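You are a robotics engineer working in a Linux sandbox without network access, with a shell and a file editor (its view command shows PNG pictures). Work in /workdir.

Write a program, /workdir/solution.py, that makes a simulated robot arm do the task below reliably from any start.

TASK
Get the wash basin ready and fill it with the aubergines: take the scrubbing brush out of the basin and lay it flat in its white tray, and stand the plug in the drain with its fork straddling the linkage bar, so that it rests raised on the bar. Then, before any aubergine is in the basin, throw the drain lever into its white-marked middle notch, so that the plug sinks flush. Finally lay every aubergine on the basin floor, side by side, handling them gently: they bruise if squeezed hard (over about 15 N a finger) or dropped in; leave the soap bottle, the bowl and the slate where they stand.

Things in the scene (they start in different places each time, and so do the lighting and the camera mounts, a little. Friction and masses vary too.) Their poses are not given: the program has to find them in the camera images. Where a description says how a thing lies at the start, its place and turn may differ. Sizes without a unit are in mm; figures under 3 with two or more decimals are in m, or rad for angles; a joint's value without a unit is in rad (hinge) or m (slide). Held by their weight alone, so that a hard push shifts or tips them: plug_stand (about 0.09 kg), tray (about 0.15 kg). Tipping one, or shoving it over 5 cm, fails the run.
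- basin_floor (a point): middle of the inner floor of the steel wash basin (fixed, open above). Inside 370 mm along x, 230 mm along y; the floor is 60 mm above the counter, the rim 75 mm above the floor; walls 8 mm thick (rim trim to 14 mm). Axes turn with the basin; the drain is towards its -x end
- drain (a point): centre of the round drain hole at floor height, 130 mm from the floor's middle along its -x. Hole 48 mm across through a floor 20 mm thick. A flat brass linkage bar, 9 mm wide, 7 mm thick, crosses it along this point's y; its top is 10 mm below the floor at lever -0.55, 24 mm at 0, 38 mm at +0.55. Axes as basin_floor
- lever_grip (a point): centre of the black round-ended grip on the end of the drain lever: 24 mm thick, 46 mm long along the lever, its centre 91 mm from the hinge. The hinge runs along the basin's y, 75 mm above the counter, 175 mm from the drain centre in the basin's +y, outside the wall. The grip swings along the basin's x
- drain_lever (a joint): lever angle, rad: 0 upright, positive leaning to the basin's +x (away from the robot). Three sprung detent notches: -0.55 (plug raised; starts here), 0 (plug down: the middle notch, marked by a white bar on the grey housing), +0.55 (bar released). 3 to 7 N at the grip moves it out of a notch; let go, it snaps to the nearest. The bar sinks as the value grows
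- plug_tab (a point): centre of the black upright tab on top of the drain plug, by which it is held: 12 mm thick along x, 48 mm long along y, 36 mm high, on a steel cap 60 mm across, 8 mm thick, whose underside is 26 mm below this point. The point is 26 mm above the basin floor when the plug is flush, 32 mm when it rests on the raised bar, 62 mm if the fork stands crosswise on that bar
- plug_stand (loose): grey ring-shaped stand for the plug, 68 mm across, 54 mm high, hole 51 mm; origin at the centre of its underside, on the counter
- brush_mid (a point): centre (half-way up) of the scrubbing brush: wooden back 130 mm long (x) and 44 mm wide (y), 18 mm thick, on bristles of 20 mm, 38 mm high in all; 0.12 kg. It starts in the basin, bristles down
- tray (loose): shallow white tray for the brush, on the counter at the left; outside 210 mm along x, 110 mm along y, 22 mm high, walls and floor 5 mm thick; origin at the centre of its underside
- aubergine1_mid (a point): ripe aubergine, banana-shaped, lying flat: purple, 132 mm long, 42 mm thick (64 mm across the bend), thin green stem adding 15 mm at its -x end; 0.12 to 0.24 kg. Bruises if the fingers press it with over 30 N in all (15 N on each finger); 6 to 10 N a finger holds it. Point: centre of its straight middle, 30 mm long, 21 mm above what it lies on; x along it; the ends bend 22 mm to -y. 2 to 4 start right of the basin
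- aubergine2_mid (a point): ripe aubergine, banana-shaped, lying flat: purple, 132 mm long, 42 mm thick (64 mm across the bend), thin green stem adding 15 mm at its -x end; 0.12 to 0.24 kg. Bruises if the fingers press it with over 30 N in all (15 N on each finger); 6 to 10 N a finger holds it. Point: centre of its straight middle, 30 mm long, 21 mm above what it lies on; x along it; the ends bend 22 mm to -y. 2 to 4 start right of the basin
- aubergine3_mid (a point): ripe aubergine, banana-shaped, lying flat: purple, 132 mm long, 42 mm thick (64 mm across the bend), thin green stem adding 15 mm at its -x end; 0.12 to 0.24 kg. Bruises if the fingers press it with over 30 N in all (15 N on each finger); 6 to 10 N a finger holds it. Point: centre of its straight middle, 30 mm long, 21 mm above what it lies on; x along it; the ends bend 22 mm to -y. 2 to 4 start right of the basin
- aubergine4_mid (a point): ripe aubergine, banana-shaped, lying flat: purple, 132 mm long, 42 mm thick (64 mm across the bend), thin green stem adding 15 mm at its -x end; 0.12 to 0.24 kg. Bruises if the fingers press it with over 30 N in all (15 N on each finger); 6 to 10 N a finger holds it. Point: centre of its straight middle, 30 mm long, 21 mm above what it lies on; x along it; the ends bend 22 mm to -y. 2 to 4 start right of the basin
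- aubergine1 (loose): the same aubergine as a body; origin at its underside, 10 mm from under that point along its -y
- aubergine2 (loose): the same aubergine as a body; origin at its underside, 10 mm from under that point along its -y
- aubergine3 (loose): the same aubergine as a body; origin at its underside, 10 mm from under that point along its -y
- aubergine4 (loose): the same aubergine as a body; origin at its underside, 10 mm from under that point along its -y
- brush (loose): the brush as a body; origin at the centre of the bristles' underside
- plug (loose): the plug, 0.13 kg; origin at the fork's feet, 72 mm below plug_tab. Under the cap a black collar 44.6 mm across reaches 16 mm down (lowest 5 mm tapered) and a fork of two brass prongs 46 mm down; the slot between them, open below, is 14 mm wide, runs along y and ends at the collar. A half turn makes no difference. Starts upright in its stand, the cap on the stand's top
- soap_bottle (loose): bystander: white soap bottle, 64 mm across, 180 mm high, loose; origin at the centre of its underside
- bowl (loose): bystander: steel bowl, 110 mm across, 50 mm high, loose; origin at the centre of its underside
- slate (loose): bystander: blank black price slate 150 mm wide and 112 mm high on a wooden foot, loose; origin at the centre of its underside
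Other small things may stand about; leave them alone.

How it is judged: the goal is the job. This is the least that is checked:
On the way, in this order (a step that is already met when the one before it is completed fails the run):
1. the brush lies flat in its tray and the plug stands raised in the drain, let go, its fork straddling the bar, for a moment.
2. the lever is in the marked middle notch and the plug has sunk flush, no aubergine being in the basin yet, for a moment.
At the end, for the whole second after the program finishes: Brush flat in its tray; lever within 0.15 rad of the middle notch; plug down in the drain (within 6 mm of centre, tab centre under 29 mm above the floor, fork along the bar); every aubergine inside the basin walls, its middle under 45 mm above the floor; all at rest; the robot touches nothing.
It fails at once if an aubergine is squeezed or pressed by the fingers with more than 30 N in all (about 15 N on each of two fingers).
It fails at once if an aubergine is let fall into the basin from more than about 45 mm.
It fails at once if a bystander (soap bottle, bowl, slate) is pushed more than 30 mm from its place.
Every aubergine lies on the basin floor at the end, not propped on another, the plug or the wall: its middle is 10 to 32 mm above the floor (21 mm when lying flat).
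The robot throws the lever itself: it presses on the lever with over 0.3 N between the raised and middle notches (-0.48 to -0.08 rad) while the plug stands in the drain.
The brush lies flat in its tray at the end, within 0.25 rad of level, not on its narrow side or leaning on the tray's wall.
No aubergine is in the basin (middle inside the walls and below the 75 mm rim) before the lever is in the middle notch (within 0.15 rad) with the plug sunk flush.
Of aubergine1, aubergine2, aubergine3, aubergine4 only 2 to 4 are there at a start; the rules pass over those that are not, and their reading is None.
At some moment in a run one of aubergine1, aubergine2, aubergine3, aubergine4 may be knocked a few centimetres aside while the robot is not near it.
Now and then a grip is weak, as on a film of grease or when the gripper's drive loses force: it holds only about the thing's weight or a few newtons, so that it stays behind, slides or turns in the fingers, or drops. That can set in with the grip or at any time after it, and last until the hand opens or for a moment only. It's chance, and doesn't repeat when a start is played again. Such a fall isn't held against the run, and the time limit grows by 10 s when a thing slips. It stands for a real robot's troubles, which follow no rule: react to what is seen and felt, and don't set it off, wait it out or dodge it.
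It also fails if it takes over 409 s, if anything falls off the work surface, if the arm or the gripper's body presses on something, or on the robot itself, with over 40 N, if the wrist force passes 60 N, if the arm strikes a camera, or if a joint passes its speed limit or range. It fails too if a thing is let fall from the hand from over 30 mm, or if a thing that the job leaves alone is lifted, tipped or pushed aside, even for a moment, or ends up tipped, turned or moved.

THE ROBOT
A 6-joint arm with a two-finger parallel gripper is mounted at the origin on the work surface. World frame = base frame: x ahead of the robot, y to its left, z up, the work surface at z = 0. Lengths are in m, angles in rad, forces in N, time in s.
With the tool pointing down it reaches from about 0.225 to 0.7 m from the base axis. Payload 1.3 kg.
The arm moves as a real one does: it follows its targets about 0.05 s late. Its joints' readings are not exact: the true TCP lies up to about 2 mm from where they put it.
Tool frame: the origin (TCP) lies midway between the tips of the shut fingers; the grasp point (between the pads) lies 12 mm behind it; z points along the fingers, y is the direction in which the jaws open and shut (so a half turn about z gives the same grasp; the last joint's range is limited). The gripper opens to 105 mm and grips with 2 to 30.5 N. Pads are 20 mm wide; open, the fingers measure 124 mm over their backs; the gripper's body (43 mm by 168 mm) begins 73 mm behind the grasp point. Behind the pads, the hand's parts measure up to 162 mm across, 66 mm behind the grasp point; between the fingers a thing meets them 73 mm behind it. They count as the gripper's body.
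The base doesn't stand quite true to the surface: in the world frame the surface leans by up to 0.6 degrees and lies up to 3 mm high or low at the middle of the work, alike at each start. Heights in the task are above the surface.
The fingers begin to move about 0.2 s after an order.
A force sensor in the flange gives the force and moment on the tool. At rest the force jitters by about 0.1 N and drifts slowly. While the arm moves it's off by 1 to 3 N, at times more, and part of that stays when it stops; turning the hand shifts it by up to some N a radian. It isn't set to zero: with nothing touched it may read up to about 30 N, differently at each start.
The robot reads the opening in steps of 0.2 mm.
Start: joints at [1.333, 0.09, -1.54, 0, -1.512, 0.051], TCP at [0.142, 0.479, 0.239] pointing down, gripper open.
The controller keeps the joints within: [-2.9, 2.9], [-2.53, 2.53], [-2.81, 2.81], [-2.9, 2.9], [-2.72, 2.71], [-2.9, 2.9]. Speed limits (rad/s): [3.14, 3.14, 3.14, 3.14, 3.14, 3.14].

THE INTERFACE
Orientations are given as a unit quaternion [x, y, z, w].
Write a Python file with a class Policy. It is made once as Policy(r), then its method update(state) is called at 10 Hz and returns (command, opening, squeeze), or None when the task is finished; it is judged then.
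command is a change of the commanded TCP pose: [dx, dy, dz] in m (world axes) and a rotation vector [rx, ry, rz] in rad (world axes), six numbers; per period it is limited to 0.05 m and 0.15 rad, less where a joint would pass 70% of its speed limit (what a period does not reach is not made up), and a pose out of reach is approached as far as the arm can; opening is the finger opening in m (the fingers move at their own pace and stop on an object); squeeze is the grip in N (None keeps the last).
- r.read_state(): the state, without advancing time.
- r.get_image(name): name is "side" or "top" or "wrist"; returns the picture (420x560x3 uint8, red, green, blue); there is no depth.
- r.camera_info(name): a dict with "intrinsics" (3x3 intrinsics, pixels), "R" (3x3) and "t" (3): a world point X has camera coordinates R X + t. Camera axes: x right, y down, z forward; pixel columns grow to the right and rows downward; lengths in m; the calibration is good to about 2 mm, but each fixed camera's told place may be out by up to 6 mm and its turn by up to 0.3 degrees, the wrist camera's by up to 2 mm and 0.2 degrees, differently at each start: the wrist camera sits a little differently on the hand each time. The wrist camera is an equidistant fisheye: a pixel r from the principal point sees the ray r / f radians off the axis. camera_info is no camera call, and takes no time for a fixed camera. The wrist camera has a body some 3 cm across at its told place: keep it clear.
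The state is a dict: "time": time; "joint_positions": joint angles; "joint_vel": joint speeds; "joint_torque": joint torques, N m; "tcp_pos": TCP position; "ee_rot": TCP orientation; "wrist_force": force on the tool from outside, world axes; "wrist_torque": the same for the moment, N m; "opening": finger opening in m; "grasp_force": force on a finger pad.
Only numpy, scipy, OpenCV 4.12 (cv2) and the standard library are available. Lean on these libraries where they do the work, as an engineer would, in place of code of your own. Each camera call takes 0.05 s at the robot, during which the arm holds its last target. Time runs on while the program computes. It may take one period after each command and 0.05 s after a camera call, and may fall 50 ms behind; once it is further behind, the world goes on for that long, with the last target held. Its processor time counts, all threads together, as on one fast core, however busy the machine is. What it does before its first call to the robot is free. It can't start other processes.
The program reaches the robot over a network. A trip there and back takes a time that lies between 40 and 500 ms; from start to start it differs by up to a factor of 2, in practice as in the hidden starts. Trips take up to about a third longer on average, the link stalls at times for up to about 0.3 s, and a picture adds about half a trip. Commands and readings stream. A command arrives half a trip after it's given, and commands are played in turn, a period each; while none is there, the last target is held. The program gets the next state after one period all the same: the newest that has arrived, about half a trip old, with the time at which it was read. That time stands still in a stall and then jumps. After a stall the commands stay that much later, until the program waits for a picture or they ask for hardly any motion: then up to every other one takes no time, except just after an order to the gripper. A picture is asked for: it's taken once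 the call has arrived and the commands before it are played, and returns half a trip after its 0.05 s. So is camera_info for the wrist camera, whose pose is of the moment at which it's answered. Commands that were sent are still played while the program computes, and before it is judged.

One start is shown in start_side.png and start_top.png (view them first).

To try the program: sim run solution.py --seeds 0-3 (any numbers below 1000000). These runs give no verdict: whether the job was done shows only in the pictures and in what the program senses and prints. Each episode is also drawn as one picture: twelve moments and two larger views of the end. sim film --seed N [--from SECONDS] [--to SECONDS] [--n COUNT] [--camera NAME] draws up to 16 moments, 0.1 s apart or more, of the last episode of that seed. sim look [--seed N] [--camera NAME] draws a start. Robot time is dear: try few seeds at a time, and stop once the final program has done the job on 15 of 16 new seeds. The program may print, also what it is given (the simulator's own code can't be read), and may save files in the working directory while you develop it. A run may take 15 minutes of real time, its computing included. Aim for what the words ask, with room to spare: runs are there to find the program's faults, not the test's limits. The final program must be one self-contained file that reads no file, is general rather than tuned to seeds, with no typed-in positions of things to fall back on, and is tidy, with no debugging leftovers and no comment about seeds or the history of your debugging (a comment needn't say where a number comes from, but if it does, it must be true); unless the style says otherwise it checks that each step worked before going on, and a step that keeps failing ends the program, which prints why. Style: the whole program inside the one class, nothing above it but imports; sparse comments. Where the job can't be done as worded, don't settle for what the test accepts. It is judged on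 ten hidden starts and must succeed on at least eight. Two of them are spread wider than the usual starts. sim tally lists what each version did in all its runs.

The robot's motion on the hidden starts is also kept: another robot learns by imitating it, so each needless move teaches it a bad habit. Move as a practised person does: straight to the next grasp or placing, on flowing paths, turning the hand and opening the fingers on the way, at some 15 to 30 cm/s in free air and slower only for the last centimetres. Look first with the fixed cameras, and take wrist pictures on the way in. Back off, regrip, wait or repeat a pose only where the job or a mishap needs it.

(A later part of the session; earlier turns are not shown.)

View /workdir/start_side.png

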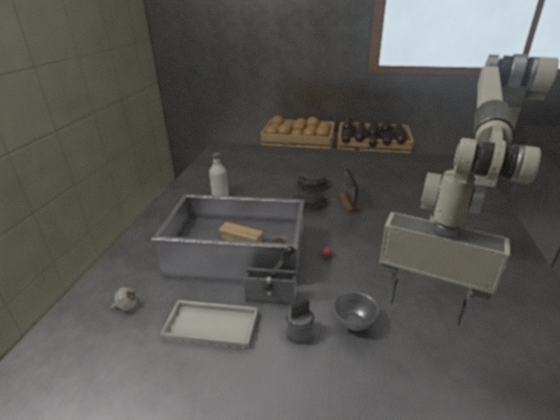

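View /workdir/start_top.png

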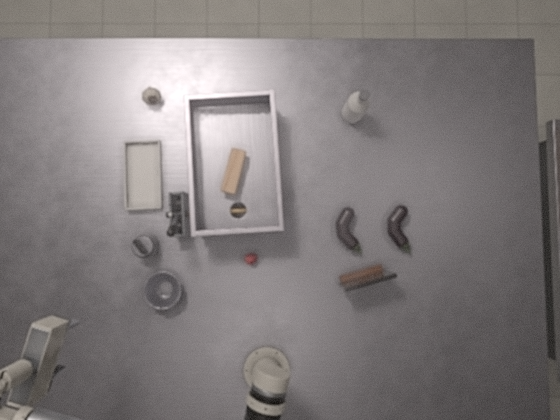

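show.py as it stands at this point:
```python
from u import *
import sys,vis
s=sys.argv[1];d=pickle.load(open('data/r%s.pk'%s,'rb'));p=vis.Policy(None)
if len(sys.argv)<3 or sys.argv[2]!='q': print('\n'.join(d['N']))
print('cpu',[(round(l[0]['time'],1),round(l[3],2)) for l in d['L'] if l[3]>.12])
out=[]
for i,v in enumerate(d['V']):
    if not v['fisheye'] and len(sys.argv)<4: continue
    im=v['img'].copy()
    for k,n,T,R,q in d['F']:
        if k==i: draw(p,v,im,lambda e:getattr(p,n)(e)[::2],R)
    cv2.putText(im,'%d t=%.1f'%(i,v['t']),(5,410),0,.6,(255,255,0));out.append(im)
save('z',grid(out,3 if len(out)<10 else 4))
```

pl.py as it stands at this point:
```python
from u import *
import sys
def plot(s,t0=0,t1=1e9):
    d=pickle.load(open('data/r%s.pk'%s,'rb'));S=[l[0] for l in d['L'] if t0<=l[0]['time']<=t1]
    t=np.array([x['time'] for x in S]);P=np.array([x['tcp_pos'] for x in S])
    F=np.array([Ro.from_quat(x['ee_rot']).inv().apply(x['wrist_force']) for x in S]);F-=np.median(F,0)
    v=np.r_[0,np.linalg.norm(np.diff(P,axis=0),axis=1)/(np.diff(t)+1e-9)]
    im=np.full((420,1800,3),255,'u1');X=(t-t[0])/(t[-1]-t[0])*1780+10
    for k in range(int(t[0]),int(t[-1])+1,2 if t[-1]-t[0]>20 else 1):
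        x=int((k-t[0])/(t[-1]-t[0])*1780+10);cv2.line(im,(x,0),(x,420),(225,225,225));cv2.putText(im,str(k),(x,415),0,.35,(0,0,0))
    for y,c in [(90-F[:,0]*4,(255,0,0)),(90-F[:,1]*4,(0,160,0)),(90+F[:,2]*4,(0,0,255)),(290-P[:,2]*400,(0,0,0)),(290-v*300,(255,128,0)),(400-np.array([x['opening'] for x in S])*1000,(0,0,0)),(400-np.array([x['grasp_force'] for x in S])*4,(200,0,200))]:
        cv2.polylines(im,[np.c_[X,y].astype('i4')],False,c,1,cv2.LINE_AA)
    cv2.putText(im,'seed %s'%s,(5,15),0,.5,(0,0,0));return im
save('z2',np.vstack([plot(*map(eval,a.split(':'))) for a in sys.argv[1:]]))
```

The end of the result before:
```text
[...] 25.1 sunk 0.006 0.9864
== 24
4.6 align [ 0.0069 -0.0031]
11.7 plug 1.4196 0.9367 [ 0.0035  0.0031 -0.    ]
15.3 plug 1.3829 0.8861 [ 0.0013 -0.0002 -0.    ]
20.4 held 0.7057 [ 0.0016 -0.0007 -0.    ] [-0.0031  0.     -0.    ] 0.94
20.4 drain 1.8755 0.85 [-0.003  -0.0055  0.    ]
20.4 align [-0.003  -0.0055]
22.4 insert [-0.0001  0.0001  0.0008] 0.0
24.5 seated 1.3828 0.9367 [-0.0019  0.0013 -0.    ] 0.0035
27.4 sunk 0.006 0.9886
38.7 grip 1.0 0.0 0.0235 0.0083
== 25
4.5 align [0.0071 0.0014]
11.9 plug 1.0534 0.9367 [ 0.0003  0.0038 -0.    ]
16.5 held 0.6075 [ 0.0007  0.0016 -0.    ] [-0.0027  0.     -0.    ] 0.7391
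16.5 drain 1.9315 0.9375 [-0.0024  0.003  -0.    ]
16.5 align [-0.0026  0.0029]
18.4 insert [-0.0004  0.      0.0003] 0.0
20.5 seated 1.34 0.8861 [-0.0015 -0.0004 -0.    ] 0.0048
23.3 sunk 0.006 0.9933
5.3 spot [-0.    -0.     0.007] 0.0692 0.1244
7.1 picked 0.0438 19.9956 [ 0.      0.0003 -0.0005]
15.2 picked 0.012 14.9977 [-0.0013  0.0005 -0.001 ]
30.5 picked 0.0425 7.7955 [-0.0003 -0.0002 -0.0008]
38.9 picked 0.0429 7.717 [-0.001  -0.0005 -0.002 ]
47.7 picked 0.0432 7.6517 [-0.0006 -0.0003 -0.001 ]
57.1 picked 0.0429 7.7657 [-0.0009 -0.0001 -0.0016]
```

```bash
cd /workdir; python3 show.py 23 | awk '$1>26' | grep -v travel; python3 show.py 23 q a; python3 pl.py 23:34:64
```

View /workdir/pics/z.png

View /workdir/pics/z2.png

```text
28.2 aub [ 0.4707 -0.2592  0.021 ] [ 0.      0.     -0.1083] 0.7727 0.9727
28.2 aub [ 0.4154 -0.3681  0.021 ] [ 0.      0.     -0.0637] 0.75 0.95
28.2 grip 0.0 0.0 0.0541 0.0541
29.9 picked 0.0425 7.8213 [ 0.0008 -0.0001 -0.0006]
33.7 laid [ 0.0003 -0.0001 -0.0007] 0.0 [-0.068  -0.      0.0225]
37.1 aub [ 0.6152 -0.2766  0.021 ] [-0.      0.     -0.1147] 1.0 1.0075
37.1 aub [ 0.565  -0.4089  0.021 ] [0.    0.    0.298] 0.1806 0.3806
37.1 aub [ 0.5642 -0.4025  0.0472] [ 0.5024 -0.0705 -0.1246] 0.275 0.2769
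37.1 grip 0.0 0.0 0.0193 0.0193
38.8 picked 0.0421 11.4675 [-0.0009 -0.0005 -0.002 ]
38.8 aub [0.5213 0.0891 0.081 ] [ 0.     0.    -1.621] 0.875 1.075
38.8 aub [0.7558 0.1191 0.081 ] [0.     0.     1.4743] 0.3194 0.3207
38.8 aub [0.7426 0.0181 0.081 ] [0.     0.     1.4601] 0.1944 0.206
38.8 aub [0.7663 0.1444 0.081 ] [ 0.      0.     -1.0987] 0.2639 0.2825
38.8 aub [0.7586 0.1579 0.081 ] [ 0.      0.     -0.6628] 0.25 0.2875
40.8 aub [0.5127 0.1025 0.081 ] [ 0.      0.     -0.8941] 0.2439 0.3255
40.8 aub [0.5269 0.0511 0.1049] [-0.4821 -0.2639 -0.4087] 0.6317 0.8317
40.8 aub [0.5514 0.0503 0.1015] [-0.1629  0.069  -0.3178] 0.2902 0.3748
40.8 aub [ 0.6101 -0.2758  0.021 ] [ 0.     0.    -0.119] 0.7917 0.9917
40.8 aub [ 0.5507 -0.4285  0.021 ] [0.     0.     0.2099] 0.7361 0.9361
40.8 grip 0.0 0.0 0.037 0.037
43.9 picked 0.0331 2.0043 [0.0008 0.0001 0.0006]
45.6 aub [0.5042 0.0825 0.081 ] [ 0.      0.     -1.7822] 1.0 1.0496
45.6 aub [ 0.5611 -0.0189  0.081 ] [ 0.      0.     -0.1653] 0.0556 0.0567
45.6 aub [ 0.5735 -0.0208  0.081 ] [ 0.      0.     -0.0682] 0.0278 0.0299
45.6 aub [ 0.6138 -0.0542  0.021 ] [0.     0.     2.7844] 0.0896 0.0957
45.6 aub [ 0.6337 -0.0481  0.021 ] [ 0.      0.     -0.3874] 0.1017 0.1772
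45.6 aub [ 0.5339 -0.034   0.021 ] [0.     0.     0.1182] 0.0833 0.1929
45.6 aub [ 0.5176 -0.0306  0.021 ] [0.     0.     0.1061] 0.0833 0.1925
45.6 aub [ 0.5514 -0.0477  0.021 ] [0.     0.     2.7901] 0.0694 0.0828
48.1 aub [ 0.6105 -0.2762  0.021 ] [ 0.      0.     -0.1233] 0.913 1.113
48.1 aub [ 0.5691 -0.4016  0.021 ] [0.     0.     0.0997] 0.2083 0.3738
48.1 grip 0.0 0.0 0.0223 0.0223
49.7 picked 0.0419 11.455 [-0.0007 -0.0003 -0.0019]
49.7 aub [0.5022 0.0752 0.081 ] [ 0.      0.     -1.8828] 0.8194 1.0194
49.7 aub [0.7568 0.1184 0.081 ] [0.     0.     1.4804] 0.3194 0.32
49.7 aub [0.7671 0.1448 0.081 ] [ 0.     0.    -1.107] 0.2639 0.2869
49.7 aub [0.7461 0.0187 0.081 ] [0.     0.     1.4701] 0.1944 0.1955
49.7 aub [0.7587 0.1591 0.081 ] [ 0.      0.     -0.6415] 0.25 0.3037
53.6 laid [-0.0005 -0.0004 -0.0016] 0.0 [-0.02   -0.      0.0225]
57.5 aub [ 0.5266 -0.4469  0.021 ] [0.    0.    0.853] 0.377 0.577
57.5 aub [ 0.5271 -0.4537  0.021 ] [ 0.      0.     -2.5974] 0.1549 0.1785
59.2 aub [0.5673 0.0808 0.081 ] [ 0.      0.     -1.6438] 0.9028 1.1028
59.2 aub [0.5028 0.0755 0.081 ] [ 0.      0.     -1.8944] 0.8056 1.0056
59.2 aub [0.7571 0.1185 0.081 ] [0.     0.     1.5286] 0.3472 0.3514
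59.2 aub [0.7667 0.1446 0.081 ] [ 0.      0.     -1.1008] 0.2778 0.3023
59.2 aub [0.7421 0.0182 0.081 ] [0.     0.     1.4747] 0.2222 0.2428
59.2 aub [0.756  0.1589 0.081 ] [ 0.      0.     -0.6562] 0.2778 0.2979
59.2 aub [ 0.3835 -0.4234  0.021 ] [ 0.      0.     -0.2339] 0.6667 0.8667
59.2 aub [ 0.5462 -0.428   0.021 ] [0.     0.     0.2574] 0.625 0.825
59.2 aub [0.7935 0.1433 0.021 ] [ 0.      0.     -1.2884] 0.25 0.2955
62.3 aub [ 0.3805 -0.4239  0.021 ] [ 0.      0.     -0.0914] 0.9706 1.0522
62.3 grip 0.0 0.0 0.0821 0.0821
63.9 picked 0.0419 8.7698 [ 0.0003 -0.001   0.0004]
63.9 aub [0.5676 0.081  0.081 ] [ 0.      0.     -1.6371] 0.8611 1.0611
63.9 aub [0.5033 0.0761 0.081 ] [ 0.      0.     -1.8825] 0.7917 0.9917
63.9 aub [0.7555 0.1194 0.081 ] [0.     0.     1.5641] 0.3472 0.3477
63.9 aub [0.7678 0.1446 0.081 ] [ 0.      0.     -1.1165] 0.2639 0.3038
63.9 aub [0.7426 0.0186 0.081 ] [0.     0.     1.4601] 0.2083 0.2174
63.9 aub [0.7565 0.1585 0.081 ] [ 0.      0.     -0.6625] 0.25 0.2703
68.3 laid [-0.     -0.0008  0.0002] 0.0 [0.043  0.     0.0225]
72.5 aub [ 0.5535 -0.4295  0.021 ] [0.     0.     0.1996] 0.9855 1.1855
72.5 grip 0.0 0.0 0.1489 0.1489
74.1 picked 0.0425 8.0293 [-0.0011 -0.0003 -0.002 ]
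74.1 aub [0.6304 0.0753 0.081 ] [ 0.      0.     -1.6325] 0.8611 1.0611
74.1 aub [0.5034 0.0762 0.081 ] [ 0.      0.     -1.8705] 0.8333 1.0333
74.1 aub [0.5689 0.0816 0.081 ] [ 0.      0.     -1.6438] 0.8611 1.0611
74.1 aub [0.7559 0.1196 0.081 ] [0.     0.     1.4134] 0.3194 0.3359
74.1 aub [0.7418 0.0181 0.081 ] [0.     0.     1.4839] 0.1944 0.222
74.1 aub [0.768  0.1449 0.081 ] [ 0.      0.     -1.1325] 0.25 0.291
78.5 laid [-0.001  -0.0003 -0.0017] 0.0 [ 0.106  -0.      0.0225]
80.6 aub [0.6933 0.0653 0.081 ] [ 0.      0.     -1.7145] 0.5972 0.7972
80.6 aub [0.568  0.0817 0.081 ] [ 0.      0.     -1.6839] 0.9306 1.1306
80.6 aub [0.6315 0.0736 0.081 ] [ 0.      0.     -1.6833] 0.7361 0.9361
80.6 aub [0.5034 0.0834 0.081 ] [ 0.      0.     -1.7815] 0.9167 1.1167
80.6 aub [0.4153 0.0037 0.0877] [ 0.075  -0.1366 -0.3065] 0.1623 0.287
cpu [(0.0, 0.71), (40.2, 0.18), (45.2, 0.2), (59.2, 0.38), (63.9, 0.14), (74.1, 0.14), (80.2, 0.14)]
cpu [(0.0, 0.71), (40.2, 0.18), (45.2, 0.2), (59.2, 0.38), (63.9, 0.14), (74.1, 0.14), (80.2, 0.14)]
```

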